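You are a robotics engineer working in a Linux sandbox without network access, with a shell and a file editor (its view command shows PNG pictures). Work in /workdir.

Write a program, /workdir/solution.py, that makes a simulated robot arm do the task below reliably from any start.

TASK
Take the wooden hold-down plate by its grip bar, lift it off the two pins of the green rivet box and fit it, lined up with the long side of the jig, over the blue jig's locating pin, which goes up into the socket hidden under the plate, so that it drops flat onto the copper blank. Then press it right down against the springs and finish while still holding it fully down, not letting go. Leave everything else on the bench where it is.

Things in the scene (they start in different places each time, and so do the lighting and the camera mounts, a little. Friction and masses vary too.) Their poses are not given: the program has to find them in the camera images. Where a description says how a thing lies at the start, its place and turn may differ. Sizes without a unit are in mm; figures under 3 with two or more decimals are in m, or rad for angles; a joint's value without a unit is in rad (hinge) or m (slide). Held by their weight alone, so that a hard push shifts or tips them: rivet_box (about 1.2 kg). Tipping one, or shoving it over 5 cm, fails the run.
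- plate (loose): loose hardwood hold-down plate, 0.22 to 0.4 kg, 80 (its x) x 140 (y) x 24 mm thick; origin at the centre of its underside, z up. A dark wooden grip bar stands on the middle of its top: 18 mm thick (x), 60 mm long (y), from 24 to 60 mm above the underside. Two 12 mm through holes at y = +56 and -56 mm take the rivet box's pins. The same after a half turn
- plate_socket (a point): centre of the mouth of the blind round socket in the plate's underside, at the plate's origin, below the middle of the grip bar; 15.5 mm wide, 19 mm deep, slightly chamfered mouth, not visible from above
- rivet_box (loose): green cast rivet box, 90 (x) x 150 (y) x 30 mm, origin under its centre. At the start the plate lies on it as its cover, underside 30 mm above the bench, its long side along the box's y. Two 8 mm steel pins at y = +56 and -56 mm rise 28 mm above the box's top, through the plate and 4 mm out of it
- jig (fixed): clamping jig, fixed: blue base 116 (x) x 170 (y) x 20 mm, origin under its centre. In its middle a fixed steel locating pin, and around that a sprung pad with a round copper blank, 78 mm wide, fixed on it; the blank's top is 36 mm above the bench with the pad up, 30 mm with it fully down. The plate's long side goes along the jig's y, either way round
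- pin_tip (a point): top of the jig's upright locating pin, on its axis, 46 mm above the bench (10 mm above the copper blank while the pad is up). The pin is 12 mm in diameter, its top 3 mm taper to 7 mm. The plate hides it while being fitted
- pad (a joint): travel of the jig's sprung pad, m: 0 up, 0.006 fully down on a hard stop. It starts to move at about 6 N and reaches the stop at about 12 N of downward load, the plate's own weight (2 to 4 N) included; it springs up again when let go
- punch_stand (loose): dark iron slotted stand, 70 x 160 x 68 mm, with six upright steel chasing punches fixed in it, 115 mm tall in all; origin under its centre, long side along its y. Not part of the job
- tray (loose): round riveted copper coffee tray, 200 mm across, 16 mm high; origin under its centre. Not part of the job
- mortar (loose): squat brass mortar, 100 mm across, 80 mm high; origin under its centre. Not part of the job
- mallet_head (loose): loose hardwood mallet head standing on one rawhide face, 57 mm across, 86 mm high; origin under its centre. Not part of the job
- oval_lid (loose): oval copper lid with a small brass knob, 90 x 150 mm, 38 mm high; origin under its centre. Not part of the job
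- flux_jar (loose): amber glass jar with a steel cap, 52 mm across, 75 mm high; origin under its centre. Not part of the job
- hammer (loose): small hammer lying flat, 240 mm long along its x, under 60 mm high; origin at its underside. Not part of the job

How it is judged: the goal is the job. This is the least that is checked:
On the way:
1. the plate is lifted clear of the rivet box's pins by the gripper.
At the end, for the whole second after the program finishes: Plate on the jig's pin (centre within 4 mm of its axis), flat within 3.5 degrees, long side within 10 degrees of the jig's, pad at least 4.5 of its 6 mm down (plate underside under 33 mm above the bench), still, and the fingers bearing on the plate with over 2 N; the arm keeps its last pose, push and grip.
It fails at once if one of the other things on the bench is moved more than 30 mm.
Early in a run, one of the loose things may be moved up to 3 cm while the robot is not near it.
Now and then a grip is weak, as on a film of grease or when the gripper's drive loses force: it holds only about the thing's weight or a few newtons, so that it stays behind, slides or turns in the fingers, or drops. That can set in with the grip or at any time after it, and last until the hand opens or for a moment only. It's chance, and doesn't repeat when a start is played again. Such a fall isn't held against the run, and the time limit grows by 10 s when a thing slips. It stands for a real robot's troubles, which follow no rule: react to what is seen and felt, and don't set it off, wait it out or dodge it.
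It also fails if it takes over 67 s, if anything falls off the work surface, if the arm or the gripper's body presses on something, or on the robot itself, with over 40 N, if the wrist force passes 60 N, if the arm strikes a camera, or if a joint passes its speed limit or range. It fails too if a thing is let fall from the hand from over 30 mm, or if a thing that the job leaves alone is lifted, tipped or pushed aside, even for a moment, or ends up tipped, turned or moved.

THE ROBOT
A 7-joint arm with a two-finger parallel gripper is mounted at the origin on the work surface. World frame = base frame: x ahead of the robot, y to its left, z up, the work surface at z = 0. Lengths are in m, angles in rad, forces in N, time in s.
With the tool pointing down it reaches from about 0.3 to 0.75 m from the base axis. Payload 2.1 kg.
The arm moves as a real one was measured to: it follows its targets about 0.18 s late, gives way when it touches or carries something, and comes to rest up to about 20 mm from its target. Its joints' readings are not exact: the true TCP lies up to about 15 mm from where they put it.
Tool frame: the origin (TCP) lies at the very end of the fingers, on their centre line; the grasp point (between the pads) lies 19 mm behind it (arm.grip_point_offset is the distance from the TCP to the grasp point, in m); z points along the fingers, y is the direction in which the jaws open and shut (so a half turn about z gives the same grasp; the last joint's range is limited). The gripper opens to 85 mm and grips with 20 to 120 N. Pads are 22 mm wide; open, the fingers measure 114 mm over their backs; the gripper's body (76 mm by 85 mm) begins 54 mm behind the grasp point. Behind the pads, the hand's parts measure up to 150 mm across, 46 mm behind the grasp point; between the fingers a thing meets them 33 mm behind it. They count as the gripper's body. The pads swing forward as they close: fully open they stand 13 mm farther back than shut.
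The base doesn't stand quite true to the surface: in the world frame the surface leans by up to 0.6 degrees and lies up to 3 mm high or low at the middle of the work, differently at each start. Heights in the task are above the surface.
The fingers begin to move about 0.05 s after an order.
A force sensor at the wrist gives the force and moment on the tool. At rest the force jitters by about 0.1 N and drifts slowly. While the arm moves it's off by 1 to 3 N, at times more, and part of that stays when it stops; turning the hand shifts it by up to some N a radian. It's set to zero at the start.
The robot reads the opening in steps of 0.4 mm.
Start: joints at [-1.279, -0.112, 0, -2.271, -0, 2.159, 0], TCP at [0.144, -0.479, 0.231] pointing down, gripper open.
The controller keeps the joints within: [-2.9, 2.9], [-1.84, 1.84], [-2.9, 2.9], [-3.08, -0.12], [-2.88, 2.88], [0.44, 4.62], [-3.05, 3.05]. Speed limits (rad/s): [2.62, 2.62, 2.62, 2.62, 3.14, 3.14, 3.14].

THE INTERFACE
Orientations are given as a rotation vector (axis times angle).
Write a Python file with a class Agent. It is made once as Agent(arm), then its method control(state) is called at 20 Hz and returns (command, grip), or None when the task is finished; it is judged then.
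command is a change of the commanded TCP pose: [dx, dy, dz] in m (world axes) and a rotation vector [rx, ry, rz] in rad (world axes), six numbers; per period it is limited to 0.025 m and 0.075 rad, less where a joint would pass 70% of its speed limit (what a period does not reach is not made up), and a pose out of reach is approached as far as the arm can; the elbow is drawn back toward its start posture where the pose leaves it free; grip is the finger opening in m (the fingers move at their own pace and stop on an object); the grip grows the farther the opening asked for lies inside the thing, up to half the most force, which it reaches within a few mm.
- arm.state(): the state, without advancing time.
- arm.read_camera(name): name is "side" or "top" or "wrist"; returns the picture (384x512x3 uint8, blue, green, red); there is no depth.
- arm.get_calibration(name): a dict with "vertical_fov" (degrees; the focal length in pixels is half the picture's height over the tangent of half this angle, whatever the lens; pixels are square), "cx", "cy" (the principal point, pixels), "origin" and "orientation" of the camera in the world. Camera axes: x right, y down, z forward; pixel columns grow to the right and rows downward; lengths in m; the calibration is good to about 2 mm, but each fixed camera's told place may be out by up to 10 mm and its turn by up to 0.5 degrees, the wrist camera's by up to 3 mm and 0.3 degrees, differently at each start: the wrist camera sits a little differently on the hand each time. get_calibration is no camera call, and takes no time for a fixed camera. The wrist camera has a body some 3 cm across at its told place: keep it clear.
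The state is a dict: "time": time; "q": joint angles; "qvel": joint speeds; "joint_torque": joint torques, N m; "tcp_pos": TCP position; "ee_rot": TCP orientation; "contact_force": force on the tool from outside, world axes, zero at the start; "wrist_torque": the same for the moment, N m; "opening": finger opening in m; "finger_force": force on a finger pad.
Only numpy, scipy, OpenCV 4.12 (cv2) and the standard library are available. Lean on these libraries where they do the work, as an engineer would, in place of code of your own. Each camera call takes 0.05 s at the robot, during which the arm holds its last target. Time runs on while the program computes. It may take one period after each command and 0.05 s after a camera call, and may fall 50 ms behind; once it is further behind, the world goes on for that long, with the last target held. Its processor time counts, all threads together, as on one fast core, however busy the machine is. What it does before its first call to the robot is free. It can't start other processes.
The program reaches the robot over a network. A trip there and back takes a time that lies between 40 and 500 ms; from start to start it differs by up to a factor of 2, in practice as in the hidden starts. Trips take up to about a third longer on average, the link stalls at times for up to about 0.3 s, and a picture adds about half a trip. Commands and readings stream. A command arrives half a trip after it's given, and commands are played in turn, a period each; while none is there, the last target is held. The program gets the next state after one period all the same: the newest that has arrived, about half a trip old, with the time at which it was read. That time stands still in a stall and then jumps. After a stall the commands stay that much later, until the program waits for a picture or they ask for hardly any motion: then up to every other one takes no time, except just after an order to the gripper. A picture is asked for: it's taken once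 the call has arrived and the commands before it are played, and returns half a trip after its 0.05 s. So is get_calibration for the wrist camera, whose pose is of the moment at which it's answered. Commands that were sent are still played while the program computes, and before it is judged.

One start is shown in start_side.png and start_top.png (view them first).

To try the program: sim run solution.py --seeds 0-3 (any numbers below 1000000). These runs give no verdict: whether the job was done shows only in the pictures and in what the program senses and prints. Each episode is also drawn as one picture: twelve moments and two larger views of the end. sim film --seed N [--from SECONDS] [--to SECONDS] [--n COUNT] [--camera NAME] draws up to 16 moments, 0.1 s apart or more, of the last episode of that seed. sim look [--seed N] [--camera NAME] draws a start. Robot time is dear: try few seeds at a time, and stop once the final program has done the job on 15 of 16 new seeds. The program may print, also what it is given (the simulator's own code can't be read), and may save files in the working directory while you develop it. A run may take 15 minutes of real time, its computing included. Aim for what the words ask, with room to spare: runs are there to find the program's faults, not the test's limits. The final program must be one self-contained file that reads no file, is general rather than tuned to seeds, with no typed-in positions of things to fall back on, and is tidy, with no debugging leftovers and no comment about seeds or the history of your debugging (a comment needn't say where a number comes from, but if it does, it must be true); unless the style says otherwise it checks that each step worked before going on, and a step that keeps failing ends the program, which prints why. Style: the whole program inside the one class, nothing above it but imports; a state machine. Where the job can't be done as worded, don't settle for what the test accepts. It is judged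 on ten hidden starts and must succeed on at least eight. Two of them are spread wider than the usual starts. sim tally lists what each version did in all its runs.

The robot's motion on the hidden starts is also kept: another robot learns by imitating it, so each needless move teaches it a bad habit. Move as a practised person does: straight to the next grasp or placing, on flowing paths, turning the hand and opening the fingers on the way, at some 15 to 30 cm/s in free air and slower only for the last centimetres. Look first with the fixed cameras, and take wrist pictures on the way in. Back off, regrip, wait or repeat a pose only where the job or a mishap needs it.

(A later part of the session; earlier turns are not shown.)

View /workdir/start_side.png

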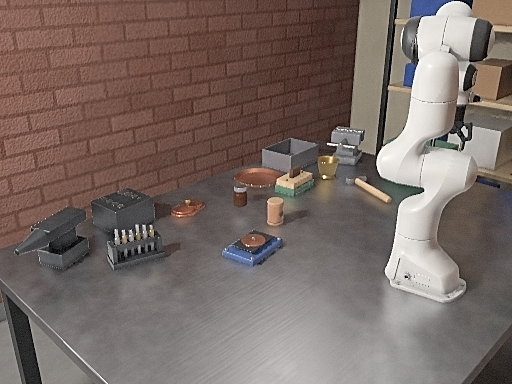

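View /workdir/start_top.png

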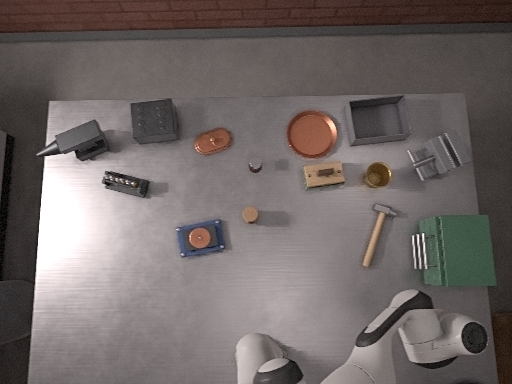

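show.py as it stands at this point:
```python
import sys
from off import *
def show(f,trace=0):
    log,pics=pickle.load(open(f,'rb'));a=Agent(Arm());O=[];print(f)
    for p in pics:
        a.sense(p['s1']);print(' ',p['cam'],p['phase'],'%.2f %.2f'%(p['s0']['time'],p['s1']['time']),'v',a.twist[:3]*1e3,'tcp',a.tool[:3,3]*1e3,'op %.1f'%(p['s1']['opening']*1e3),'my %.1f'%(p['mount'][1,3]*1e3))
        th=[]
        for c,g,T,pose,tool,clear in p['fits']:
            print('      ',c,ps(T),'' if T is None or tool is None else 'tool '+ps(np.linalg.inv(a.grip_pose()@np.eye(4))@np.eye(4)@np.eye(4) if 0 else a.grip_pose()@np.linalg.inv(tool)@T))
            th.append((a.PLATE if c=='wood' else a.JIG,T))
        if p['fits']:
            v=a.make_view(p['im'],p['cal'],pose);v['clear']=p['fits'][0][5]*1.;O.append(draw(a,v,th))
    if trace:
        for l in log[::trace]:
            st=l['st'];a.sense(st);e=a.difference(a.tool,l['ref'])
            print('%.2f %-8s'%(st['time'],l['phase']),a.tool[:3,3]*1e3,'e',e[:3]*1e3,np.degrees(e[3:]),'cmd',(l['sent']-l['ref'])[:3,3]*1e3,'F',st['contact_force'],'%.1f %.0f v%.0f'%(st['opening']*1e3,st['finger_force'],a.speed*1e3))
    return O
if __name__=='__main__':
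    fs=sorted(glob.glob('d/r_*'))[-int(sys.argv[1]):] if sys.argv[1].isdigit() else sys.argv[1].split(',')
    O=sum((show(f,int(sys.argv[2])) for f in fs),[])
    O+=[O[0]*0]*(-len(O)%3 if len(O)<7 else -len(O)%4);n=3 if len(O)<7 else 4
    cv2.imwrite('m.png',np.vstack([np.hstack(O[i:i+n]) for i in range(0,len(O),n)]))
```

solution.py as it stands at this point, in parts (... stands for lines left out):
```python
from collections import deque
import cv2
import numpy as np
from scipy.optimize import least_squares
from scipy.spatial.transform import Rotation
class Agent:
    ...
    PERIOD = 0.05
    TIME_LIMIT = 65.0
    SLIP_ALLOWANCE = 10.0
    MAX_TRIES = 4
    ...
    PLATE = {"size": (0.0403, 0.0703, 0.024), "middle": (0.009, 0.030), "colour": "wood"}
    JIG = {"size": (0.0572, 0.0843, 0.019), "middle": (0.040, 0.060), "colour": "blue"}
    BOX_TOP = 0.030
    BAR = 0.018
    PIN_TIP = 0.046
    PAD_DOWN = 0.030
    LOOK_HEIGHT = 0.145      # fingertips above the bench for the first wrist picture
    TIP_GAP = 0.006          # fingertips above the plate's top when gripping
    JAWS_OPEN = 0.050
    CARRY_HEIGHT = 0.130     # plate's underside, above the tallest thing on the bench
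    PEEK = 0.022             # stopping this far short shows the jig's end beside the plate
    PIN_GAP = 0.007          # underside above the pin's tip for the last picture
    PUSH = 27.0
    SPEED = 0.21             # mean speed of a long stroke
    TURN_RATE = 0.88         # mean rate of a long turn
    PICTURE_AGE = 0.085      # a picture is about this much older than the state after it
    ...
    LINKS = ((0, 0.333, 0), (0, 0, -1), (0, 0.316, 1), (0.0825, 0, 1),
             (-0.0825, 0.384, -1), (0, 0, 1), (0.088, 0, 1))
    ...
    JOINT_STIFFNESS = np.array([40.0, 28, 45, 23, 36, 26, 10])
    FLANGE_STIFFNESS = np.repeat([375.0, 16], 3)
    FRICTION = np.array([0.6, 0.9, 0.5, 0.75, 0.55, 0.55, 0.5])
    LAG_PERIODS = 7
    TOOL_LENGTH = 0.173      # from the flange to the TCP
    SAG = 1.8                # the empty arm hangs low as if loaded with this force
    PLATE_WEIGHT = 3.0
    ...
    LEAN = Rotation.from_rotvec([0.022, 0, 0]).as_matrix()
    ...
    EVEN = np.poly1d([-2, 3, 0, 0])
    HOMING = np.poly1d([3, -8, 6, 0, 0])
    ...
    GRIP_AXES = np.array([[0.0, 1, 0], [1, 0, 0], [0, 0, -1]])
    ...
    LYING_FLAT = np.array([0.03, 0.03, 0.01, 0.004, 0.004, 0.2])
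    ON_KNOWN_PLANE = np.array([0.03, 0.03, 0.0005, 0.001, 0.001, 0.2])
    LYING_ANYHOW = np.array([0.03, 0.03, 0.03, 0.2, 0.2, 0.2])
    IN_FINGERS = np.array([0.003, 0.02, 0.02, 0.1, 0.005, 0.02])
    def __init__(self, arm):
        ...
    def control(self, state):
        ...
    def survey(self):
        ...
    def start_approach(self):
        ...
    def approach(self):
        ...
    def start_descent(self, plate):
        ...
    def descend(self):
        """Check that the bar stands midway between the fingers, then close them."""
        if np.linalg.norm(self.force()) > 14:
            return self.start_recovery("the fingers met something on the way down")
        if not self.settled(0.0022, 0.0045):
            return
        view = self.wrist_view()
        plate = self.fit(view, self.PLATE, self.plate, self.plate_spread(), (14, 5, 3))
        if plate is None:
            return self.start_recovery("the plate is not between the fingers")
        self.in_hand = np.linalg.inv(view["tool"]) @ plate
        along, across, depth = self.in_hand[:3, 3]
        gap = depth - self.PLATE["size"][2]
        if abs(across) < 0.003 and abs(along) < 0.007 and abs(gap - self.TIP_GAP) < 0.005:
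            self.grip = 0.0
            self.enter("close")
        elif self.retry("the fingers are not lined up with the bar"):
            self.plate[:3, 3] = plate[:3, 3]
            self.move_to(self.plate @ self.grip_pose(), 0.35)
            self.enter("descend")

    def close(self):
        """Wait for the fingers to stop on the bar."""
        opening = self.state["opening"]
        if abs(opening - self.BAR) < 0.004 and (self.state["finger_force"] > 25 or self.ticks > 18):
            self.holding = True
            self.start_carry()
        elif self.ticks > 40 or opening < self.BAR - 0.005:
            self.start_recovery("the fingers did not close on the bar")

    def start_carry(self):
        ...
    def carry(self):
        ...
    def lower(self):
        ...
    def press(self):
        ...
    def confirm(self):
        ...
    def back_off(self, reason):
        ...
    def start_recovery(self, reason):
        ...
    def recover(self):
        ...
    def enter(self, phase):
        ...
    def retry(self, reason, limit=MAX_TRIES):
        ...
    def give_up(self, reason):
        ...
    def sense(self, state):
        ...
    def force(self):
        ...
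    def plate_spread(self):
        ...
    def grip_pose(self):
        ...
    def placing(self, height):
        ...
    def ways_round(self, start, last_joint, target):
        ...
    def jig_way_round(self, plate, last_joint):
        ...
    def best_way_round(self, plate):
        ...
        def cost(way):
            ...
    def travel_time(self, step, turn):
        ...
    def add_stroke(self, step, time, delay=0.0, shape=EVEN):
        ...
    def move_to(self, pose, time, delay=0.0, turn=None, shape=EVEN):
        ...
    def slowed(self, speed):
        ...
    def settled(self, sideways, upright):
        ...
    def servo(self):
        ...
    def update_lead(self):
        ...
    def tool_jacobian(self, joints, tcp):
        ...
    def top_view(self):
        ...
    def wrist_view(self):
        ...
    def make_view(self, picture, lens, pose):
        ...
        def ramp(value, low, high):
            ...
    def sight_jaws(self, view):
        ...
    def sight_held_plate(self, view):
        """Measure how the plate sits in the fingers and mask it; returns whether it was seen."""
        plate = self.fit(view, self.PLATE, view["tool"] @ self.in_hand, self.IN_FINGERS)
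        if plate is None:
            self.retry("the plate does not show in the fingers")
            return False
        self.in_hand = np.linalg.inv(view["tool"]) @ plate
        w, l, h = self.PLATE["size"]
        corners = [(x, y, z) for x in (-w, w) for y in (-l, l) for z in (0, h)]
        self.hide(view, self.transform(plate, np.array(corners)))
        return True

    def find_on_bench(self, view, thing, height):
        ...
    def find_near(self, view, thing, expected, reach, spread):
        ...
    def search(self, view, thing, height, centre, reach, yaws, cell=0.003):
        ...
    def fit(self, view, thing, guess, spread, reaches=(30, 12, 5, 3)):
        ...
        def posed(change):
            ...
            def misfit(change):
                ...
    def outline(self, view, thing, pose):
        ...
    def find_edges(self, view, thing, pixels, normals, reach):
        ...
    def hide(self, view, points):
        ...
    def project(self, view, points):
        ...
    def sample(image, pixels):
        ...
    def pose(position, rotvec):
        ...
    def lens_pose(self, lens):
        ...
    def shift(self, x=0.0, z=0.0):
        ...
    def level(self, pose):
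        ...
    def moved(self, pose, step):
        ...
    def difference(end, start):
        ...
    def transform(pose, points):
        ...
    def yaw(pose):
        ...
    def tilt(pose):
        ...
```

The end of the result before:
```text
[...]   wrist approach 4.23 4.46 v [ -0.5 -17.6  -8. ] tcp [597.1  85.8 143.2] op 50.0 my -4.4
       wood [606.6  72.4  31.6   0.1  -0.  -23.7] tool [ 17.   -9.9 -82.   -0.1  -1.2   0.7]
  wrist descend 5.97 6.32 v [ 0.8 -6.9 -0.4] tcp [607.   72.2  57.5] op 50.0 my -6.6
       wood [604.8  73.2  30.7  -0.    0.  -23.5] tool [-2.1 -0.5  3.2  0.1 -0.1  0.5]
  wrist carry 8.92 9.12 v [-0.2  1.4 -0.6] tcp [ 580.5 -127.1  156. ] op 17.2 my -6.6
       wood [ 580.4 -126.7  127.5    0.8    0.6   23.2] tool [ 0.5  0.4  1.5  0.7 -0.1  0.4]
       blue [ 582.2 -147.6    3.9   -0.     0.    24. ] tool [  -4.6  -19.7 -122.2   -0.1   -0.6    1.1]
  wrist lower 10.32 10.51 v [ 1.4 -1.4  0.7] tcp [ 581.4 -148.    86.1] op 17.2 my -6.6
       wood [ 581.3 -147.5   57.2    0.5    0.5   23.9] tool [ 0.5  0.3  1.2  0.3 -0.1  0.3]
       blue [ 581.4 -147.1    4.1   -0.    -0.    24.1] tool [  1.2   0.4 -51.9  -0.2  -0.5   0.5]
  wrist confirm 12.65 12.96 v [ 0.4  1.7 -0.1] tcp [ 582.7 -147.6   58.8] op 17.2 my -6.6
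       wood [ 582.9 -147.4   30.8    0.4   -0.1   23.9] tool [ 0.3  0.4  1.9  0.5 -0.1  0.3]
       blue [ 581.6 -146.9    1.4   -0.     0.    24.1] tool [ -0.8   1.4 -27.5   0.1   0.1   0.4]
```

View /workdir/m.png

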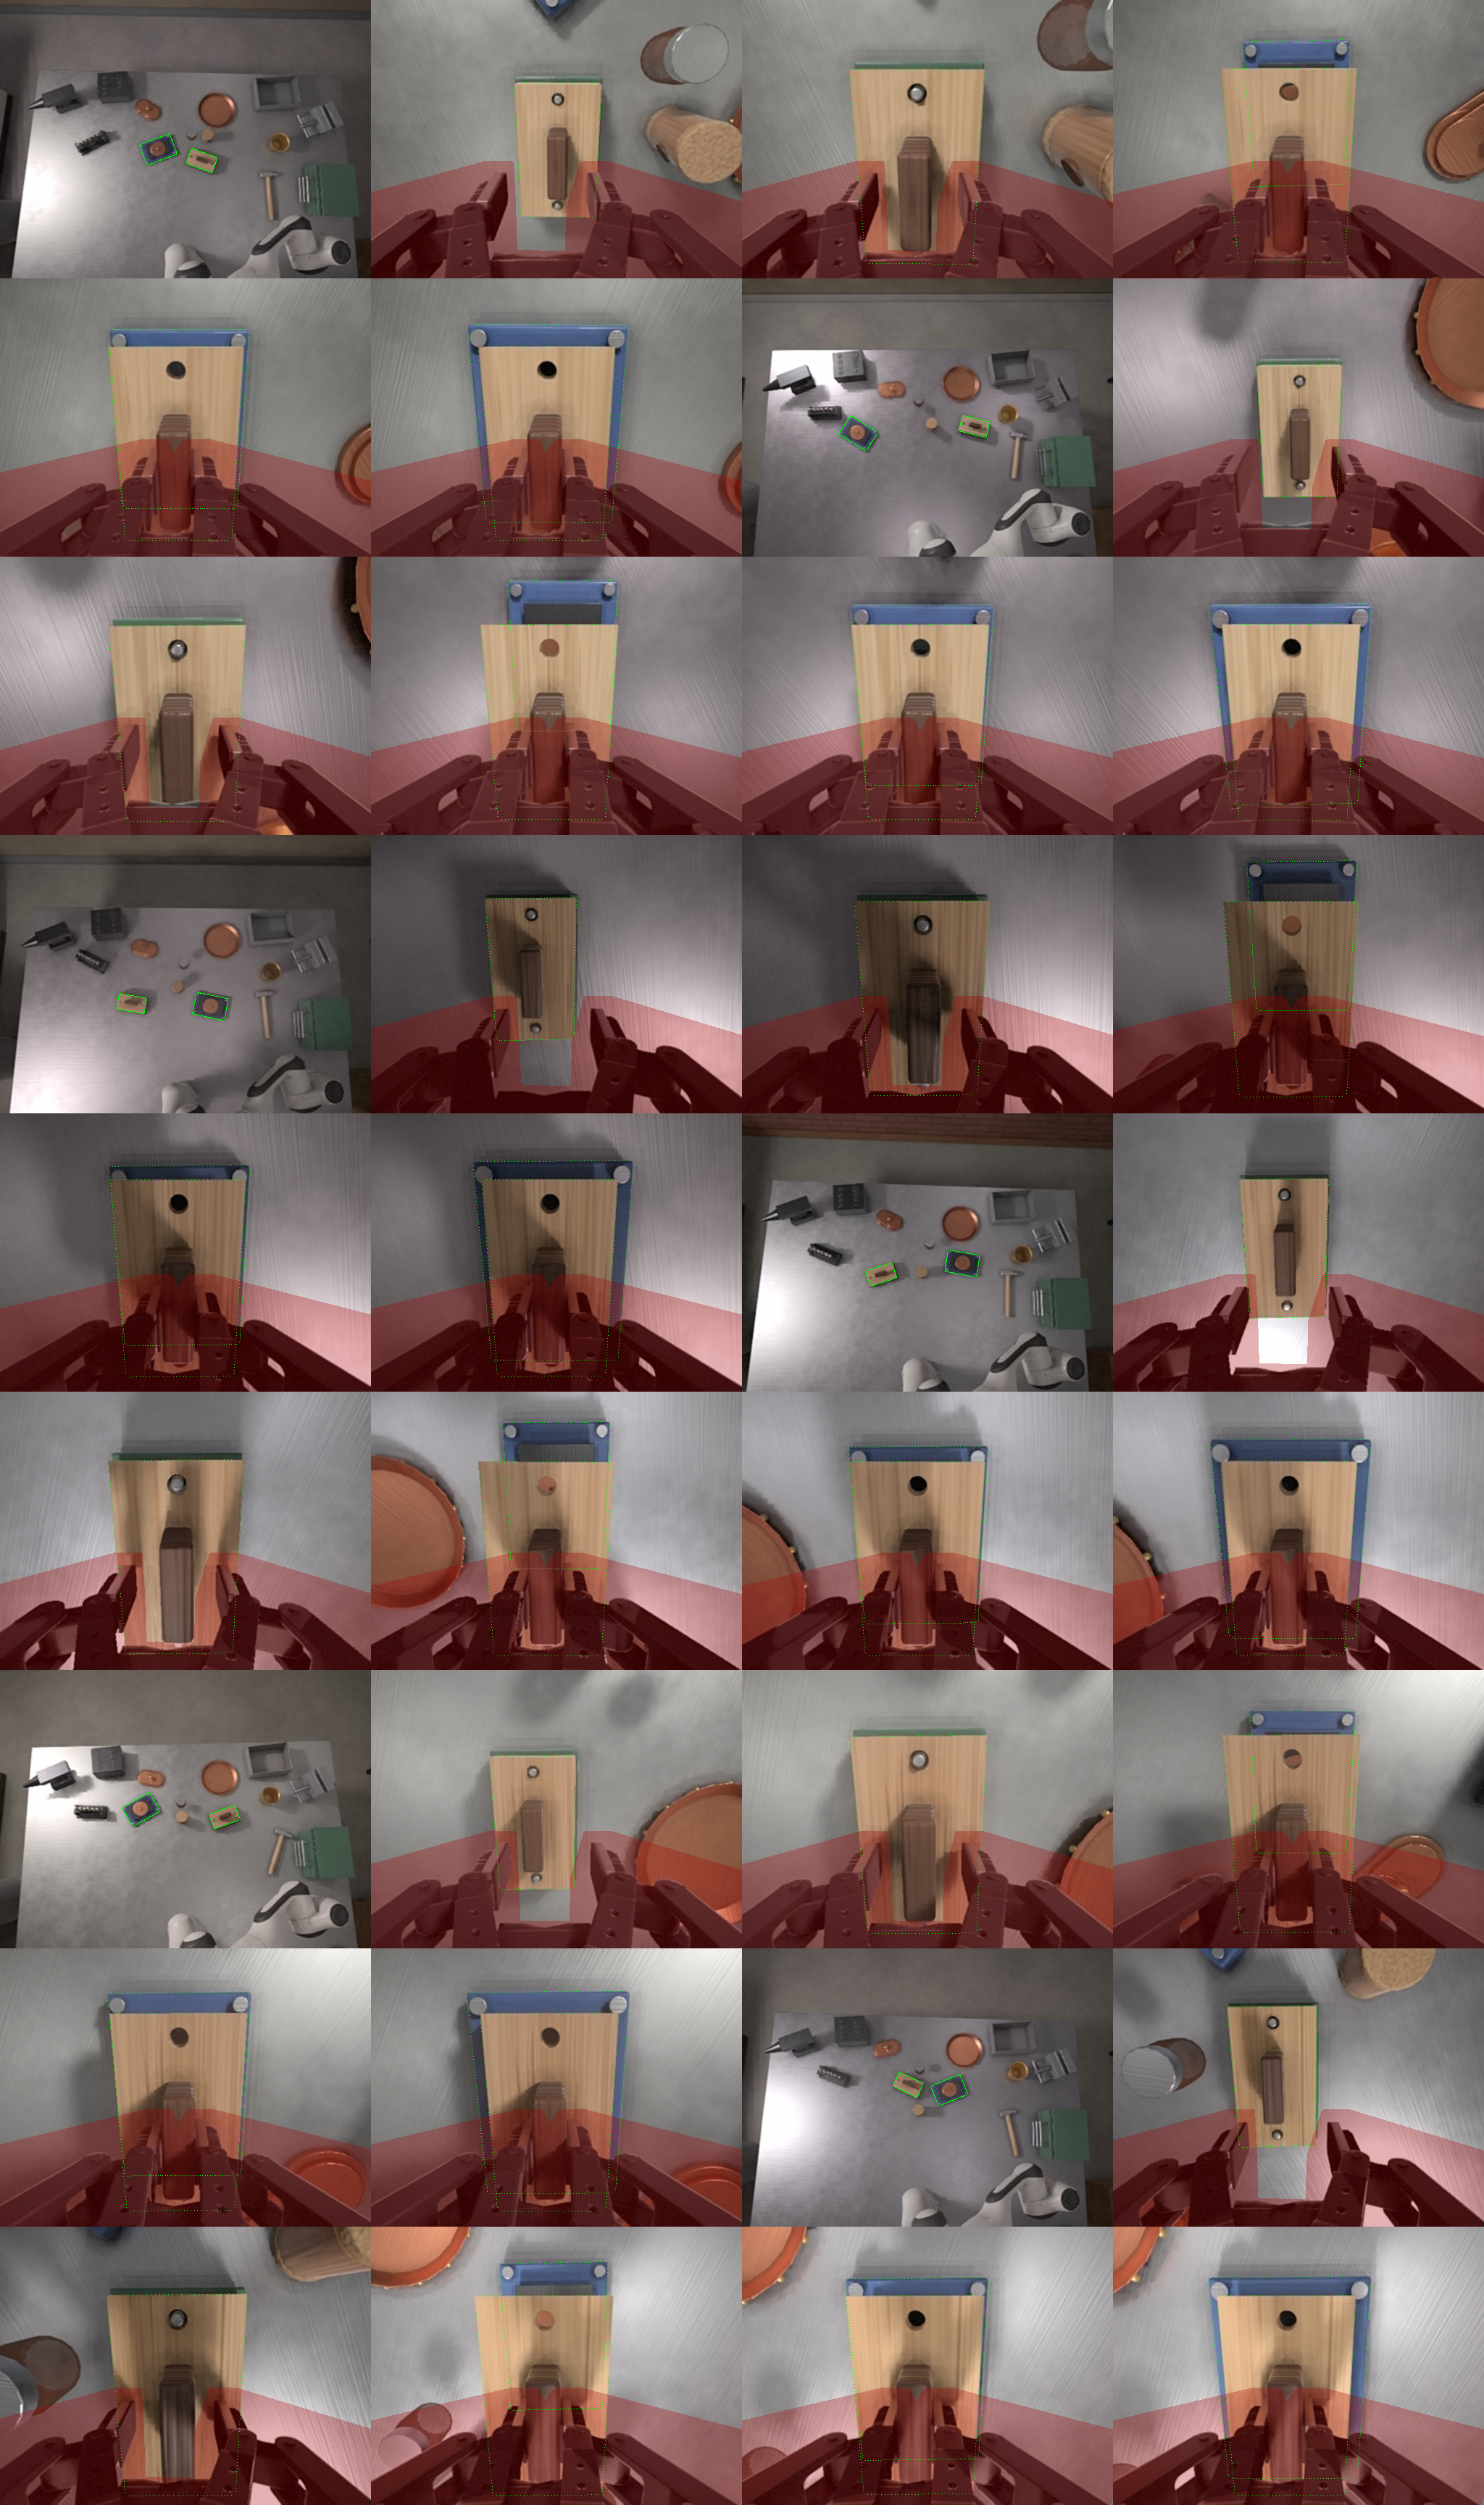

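```bash
cd /workdir; python3 - <<'E'
s=open('solution.py').read()
def rep(a,b,n=1):
    global s
    assert s.count(a)>=1,a
    s=s.replace(a,b)
rep('''        """Wait for the fingers to stop on the bar."""
        opening = self.state["opening"]
        if abs(opening - self.BAR) < 0.004 and (self.state["finger_force"] > 25 or self.ticks > 18):
            self.holding = True
            self.start_carry()
        elif self.ticks > 40 or opening < self.BAR - 0.005:
            self.start_recovery("the fingers did not close on the bar")
''','''        """Wait for the fingers to bear firmly on the bar."""
        on_bar = abs(self.state["opening"] - self.BAR) < 0.004
        if on_bar and self.state["finger_force"] > 25:
            self.holding = True
            self.start_carry()
        elif self.ticks > 30 and not on_bar:
            self.start_recovery("the fingers did not close on the bar")
        elif self.ticks > 30 and self.retry("the grip is too weak"):
            self.grip = self.JAWS_OPEN
            self.enter("descend")
''')
rep('''        if not self.settled(0.0022, 0.0045):
''','''        if not self.settled(0.0022, 0.0045) or self.state["opening"] < self.JAWS_OPEN - 0.01:
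''')
rep('''        plate = self.fit(view, self.PLATE, view["tool"] @ self.in_hand, self.IN_FINGERS)
        if plate is None:
            self.retry(''','''        pads = self.shift(z=-self.arm.grip_point_offset)
        for swing in (0, 0.25, -0.25, 0.5, -0.5):
            guess = view["tool"] @ pads @ self.pose(-pads[:3, 3], (0, swing, 0)) @ self.in_hand
            plate = self.fit(view, self.PLATE, guess, self.IN_FINGERS)
            if plate is not None:
                break
        else:
            self.retry(''')
rep("pads @ self.pose(-pads[:3, 3], (0, swing, 0)) @ self.in_hand","pads @ self.pose((0, 0, 0), (0, swing, 0)) @ np.linalg.inv(pads) @ self.in_hand")
open('solution.py','w').write(s)
t=open('devtail.py').read()
t=t.replace("        class A:\n","        class A:\n            grip_point_offset=arm.grip_point_offset\n")
open('devtail.py','w').write(t)
E
cat > inj.sh <<'E'
cat solution.py devtail.py > inj.py
cat >> inj.py <<F

Dev=Agent
class Agent(Dev):
    mode='$2';n=0;fired=False
    def placing(s,h):
        T=Dev.placing(s,h)
        if s.mode=='miss' and not any('pin' in k and 'socket' not in k for k in s.tries): T[0,3]+=.009
        return T
    def control(s,st):
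        r=Dev.control(s,st)
        if r is None: return r
        c,g=r
        left=np.linalg.norm((s.tool-s.jig)[:2,3]) if s.jig is not None else 1
        go={'stay':s.phase=='carry','mid':s.phase=='carry' and s.ticks>15 and left<.6*np.linalg.norm((s.plate-s.jig)[:2,3]),'jig':s.phase=='lower' and s.ticks>1,'early':s.phase=='carry' and s.ticks>21,'miss':False}[s.mode]
        if go and not s.fired: s.fired=True;s.n=22 if s.mode=='stay' else 6
        if s.n>0: s.n-=1;g=.021
        return c,g
F
sim run inj.py --seeds $1
E
sh inj.sh 11 stay; sh inj.sh 12 mid; sh inj.sh 13 jig; sh inj.sh 14 miss;  python3 show.py 4 0 | cut -c1-125
```

View /workdir/m.png

```text
seed 11: ran (21.22 s, 0.05 s of it while the program computed)
  peaks (forces smoothed over 0.04 s; joint_speed as a share of its limit): {'wrist_N': 32.42, 'joint_speed': 0.21}
  printed:
    8.4 s: the plate slipped out of the fingers; trying again.
    Plate seated on the pin and held down with 33 N.
    d/r_1799215376515696861.pkl approach@0.1 descend@4.8 close@6.5 carry@7.1 recover@8.4 approach@9.1 descend@10.3 close@11.8 carry@12.4 lower@16.0 press@17.6 confirm@19.4 done@19.6
seed 11 drawn, picture: /workdir/pics/film_16_11.png
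1 run
seed 12: ran (12.79 s, 0.1 s of it while the program computed)
  peaks (forces smoothed over 0.04 s; joint_speed as a share of its limit): {'wrist_N': 5.21, 'joint_speed': 0.31}
  printed:
    7.7 s: the plate slipped out of the fingers; trying again.
    8.6 s: the plate is nowhere to be seen; trying again.
    Stopped: the plate lies too steeply to be gripped by its bar.
    d/r_1799215392908666806.pkl approach@0.0 descend@3.0 close@4.5 carry@5.1 recover@7.7 approach@10.0 failed@11.3
seed 12 drawn, picture: /workdir/pics/film_17_12.png
1 run
seed 13: ran (12.96 s, 0.05 s of it while the program computed)
  peaks (forces smoothed over 0.04 s; joint_speed as a share of its limit): {'wrist_N': 26.25, 'joint_speed': 0.3}
  printed:
    Plate seated on the pin and held down with 28 N.
    d/r_1799215406991717039.pkl approach@0.0 descend@3.6 close@5.0 carry@5.5 lower@7.9 press@9.4 confirm@11.3 done@11.4
seed 13 drawn, picture: /workdir/pics/film_18_13.png
1 run
seed 14: ran (18.47 s)
  peaks (forces smoothed over 0.04 s; joint_speed as a share of its limit): {'wrist_N': 28.39, 'joint_speed': 0.18}
  printed:
    11.3 s: the plate rests on top of the pin; trying again.
    12.9 s: the socket is not over the pin; trying again.
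    Plate seated on the pin and held down with 29 N.
    d/r_1799215424850738282.pkl approach@0.1 descend@3.3 close@5.1 carry@5.7 lower@8.4 press@9.8 lower@11.3 press@14.2 confirm@16.6 done@16.8
seed 14 drawn, picture: /workdir/pics/film_19_14.png
1 run
d/r_1799215376515696861.pkl
  top survey 0.05 0.23 v [-1.4 -0.5  0.6] tcp [ 143.6 -478.2  229.3] op 85.5 my -4.4
       wood [580.2 199.6  30.    0.    0.  147.7] 
       blue [ 358.2 -271.2    0.1    0.    -0.   154.3] 
  wrist approach 4.79 5.17 v [  2.4 -16.2  -7.4] tcp [579.6 203.  141.3] op 50.0 my -4.4
       wood [604.6 192.2  27.5  -0.   -0.  -32.2] tool [ 30.    3.8 -83.8   0.2  -1.1   0.5]
  wrist descend 6.47 6.67 v [ 0.  -2.6 -2.5] tcp [602.7 190.6  57.3] op 50.0 my -4.0
       wood [603.  192.2  26.7  -0.   -0.  -31.9] tool [-0.4  1.5 -0.8  0.3 -0.1  0.5]
  wrist recover 9.12 9.32 v [0.6 0.2 1.8] tcp [571.  117.8 158.7] op 50.0 my -4.0
       wood [603.5 192.4  29.6  -0.6  -0.  147.8] tool [-11.   81.2 -98.6  -0.9  -0.  179.2]
  wrist approach 10.32 10.52 v [5.5 3.5 7.7] tcp [604.3 193.9 141.9] op 50.0 my -4.0
       wood [606.2 191.3  27.9   0.   -1.4 -32.4] tool [  3.   -1.4 -83.3  -0.3  -1.3  -0.8]
  wrist descend 11.76 11.97 v [ 0.5 -1.3  0.5] tcp [606.4 191.9  59.8] op 50.0 my -4.0
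       wood [604.2 192.1  27.3  -0.    0.3 -32.1] tool [-1.7 -1.2 -2.4 -0.1  0.  -0. ]
  wrist carry 16.02 16.32 v [10.1 15.   0.9] tcp [ 390.4 -259.9  162.5] op 17.2 my -4.0
       wood [ 389.6 -262.   129.9    0.6    0.2  -26.3] tool [ 0.5 -1.1 -2.5  0.1  0.  -0.1]
       blue [ 367.8 -277.4   -0.4   -0.     0.   -25. ] tool [ -11.8  -25.8 -132.6   -0.6   -0.2    1.2]
  wrist lower 17.62 17.82 v [-4.  -6.6 -0.3] tcp [ 367.6 -276.7   85.3] op 17.2 my -4.0
       wood [ 367.9 -277.2   52.7    0.5    0.4  -25.3] tool [ 0.7 -0.9 -2.6  0.6  0.  -0.1]
       blue [ 368.9 -276.4   -0.4    0.     0.   -24.9] tool [  1.6   0.4 -55.8   0.1  -0.4   0.2]
  wrist confirm 19.57 19.88 v [0.5 0.1 1.1] tcp [ 371.  -276.4   59.3] op 17.2 my -4.0
       wood [ 370.7 -277.3   27.9    0.5   -0.4  -24.9] tool [-0.1 -1.1 -1.3  0.2  0.  -0. ]
       blue [ 369.3 -276.1   -2.6   -0.     0.   -24.8] tool [ -2.1  -0.7 -31.8  -0.3   0.4   0.1]
d/r_1799215392908666806.pkl
  top survey 0.03 0.19 v [-0.6 -0.4 -0.1] tcp [ 143.6 -478.2  229.3] op 85.5 my -4.4
       wood [ 550.1 -227.    29.9    0.     0.   157.7] 
       blue [588.4 218.6   0.1   0.   -0.  152.7] 
  wrist approach 2.98 3.30 v [ 2.2 10.2 -4.3] tcp [ 549.2 -225.   144.4] op 50.0 my -4.4
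       wood [ 547.  -247.1   34.5    0.1    0.   158.2] tool [ -6.4  21.4 -80.1   0.6   0.2   0.2]
  wrist descend 4.55 4.72 v [-0.8 -0.5 -1.8] tcp [ 547.  -247.2   65.7] op 50.0 my -4.4
       wood [ 547.7 -245.9   34.3    0.     0.   158.4] tool [-0.2 -1.4 -1.6  0.   0.2  0.5]
  wrist recover 8.42 8.63 v [-2.  11.6  1.1] tcp [572.4 141.  157.5] op 50.0 my -5.3
       wood None 
       wood None 
  top recover 8.68 8.84 v [-0.3  2.1  1.1] tcp [572.1 142.7 157.8] op 50.0 my -5.3
       wood None 
  wrist recover 9.97 10.15 v [-5.1  8.8 -5.6] tcp [576.7  -8.6 209.9] op 50.0 my -5.3
       wood [504.6  68.1  36.2  -1.4 -47.5 144. ] tool [ 101.6  -37.2 -143.    -2.   -48.1   -8.3]
  wrist approach 11.30 11.47 v [ 2.5 -2.   7.9] tcp [505.8  66.7 142.9] op 50.0 my -5.3
       wood [506.5  70.9  34.5  -1.8 -49.5 144.8] tool [  0.9  -5.2 -77.7  -2.9 -49.1   1.4]
d/r_1799215406991717039.pkl
  top survey 0.03 0.17 v [ 1.4 -0.   0.6] tcp [ 143.7 -478.2  229.3] op 85.5 my -4.4
       wood [583.3 -44.3  30.   -0.    0.  163.7] 
       blue [535.9 203.9   0.1  -0.   -0.  146.3] 
  wrist approach 3.63 3.77 v [-3.2  0.5 -6.9] tcp [580.7 -42.4 144.1] op 50.0 my -4.4
       wood [576.1 -63.1  31.   -0.    0.  163.7] tool [ -1.4  22.3 -83.4   0.5   0.3  -0.3]
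  wrist descend 5.03 5.16 v [-0.2 -2.7 -2.7] tcp [575.8 -63.1  63. ] op 50.0 my -3.4
       wood [574.2 -62.1  31.7  -0.   -0.  164.2] tool [ 1.6 -0.3 -1.6 -0.1  0.3  0.7]
  wrist carry 7.91 8.21 v [  8.7 -30.6  -2.1] tcp [517.9 168.8 160.8] op 17.2 my -3.4
       wood [517.6 171.9 129.7  -0.4   0.5 147.1] tool [ 0.  -0.9 -1.3 -0.8  0.3  0.2]
       blue [534.3 187.6   7.1  -0.   -0.  146.2] tool [  -5.1  -24.1 -123.7   -0.5   -0.2   -0.8]
  wrist lower 9.41 9.56 v [-0.4  2.  -0.8] tcp [531.1 187.7  92.1] op 17.2 my -3.4
       wood [531.3 188.2  61.2  -0.3  -0.2 146.4] tool [-0.1 -0.8 -1.  -0.6  0.3  0.2]
       blue [532.9 188.4   6.7   0.    0.  146.1] tool [ -1.8  -2.2 -55.4  -0.3   0.5  -0.1]
  wrist confirm 11.45 11.62 v [ 0.3 -0.5  0.9] tcp [532.8 188.   63.7] op 17.2 my -3.4
       wood [533.3 188.9  33.   -0.7   0.8 146.5] tool [ 0.3 -1.1 -0.6 -0.9  0.3  0.1]
       blue [532.7 188.4   4.4  -0.    0.  146.4] tool [  0.8  -0.4 -29.2  -0.2  -0.5   0. ]
d/r_1799215424850738282.pkl
  top survey 0.06 0.22 v [-0.4 -0.6 -0.6] tcp [ 143.7 -478.2  229.4] op 85.5 my -4.5
       wood [ 574.6 -150.7   30.     0.    -0.    25.3] 
       blue [632.3 185.5   0.1   0.   -0.   15.2] 
  wrist approach 3.33 3.57 v [  2.4 -15.9  -0.1] tcp [ 575.5 -148.2  143.9] op 50.0 my -4.5
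       wood [ 577.5 -174.8   31.2    0.     0.  -155.1] tool [ 11.2  26.3 -82.5   0.1  -0.6  -0.8]
  wrist descend 5.07 5.28 v [ 3.9 -1.5  0.4] tcp [ 575.5 -174.7   61.5] op 50.0 my -4.4
       wood [ 576.3 -173.1   31.6    0.    -0.  -154.7] tool [-1.9 -0.9  0.2 -0.1  0.5  0.6]
  wrist carry 8.43 8.64 v [  6.6 -24.7   0.7] tcp [641.7 141.3 160.7] op 17.2 my -4.4
       wood [ 641.1  144.2  131.     0.5    0.8 -164.1] tool [-0.  -0.6  0.4  0.7  0.5  0.1]
       blue [ 644.   161.7    3.3   -0.     0.  -164.8] tool [  -6.9  -16.3 -127.4    0.2   -0.3   -0.6]
  wrist lower 9.84 10.04 v [1.2 7.  1.7] tcp [651.8 160.3  86.9] op 17.2 my -4.4
       wood [ 651.4  160.2   57.4    0.9    0.2 -164.6] tool [ 0.1 -0.6  0.6  0.6  0.5  0.1]
       blue [ 643.2  162.9    2.9    0.     0.  -164.7] tool [  7.   -5.7 -53.9  -0.3   0.3   0. ]
  wrist lower 12.69 12.95 v [-0.2 -0.7  2.6] tcp [656.4 161.9  86.3] op 17.2 my -4.4
       wood [ 656.7  162.2   56.8    1.5    1.2 -164.8] tool [ 0.1 -0.6  0.7  0.7  0.5  0.2]
       blue [ 643.1  163.3    2.9    0.     0.  -164.6] tool [ 13.5  -6.  -53.   -0.8  -0.7   0.4]
  wrist lower 14.24 14.45 v [-2.4 -0.  -0.1] tcp [645.1 162.7  84.9] op 17.2 my -4.4
       wood [ 645.   163.4   54.3    0.5    0.4 -164.9] tool [ 0.1 -0.8 -0.6  0.3  0.5  0.1]
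       blue [ 643.1  163.2    2.9   -0.    -0.  -164.7] tool [  1.9  -1.3 -52.   -0.2   0.1   0.3]
  wrist confirm 16.78 17.13 v [-0.3 -1.3 -0.7] tcp [643.7 162.2  61. ] op 17.2 my -4.4
       wood [ 643.8  163.1   31.7    0.5    0.8 -164.9] tool [-0.1 -0.8  0.7  0.3  0.5  0.2]
       blue [ 642.4  163.6    2.2    0.     0.  -164.5] tool [  1.2  -1.8 -28.8  -0.2  -0.3   0.5]
```

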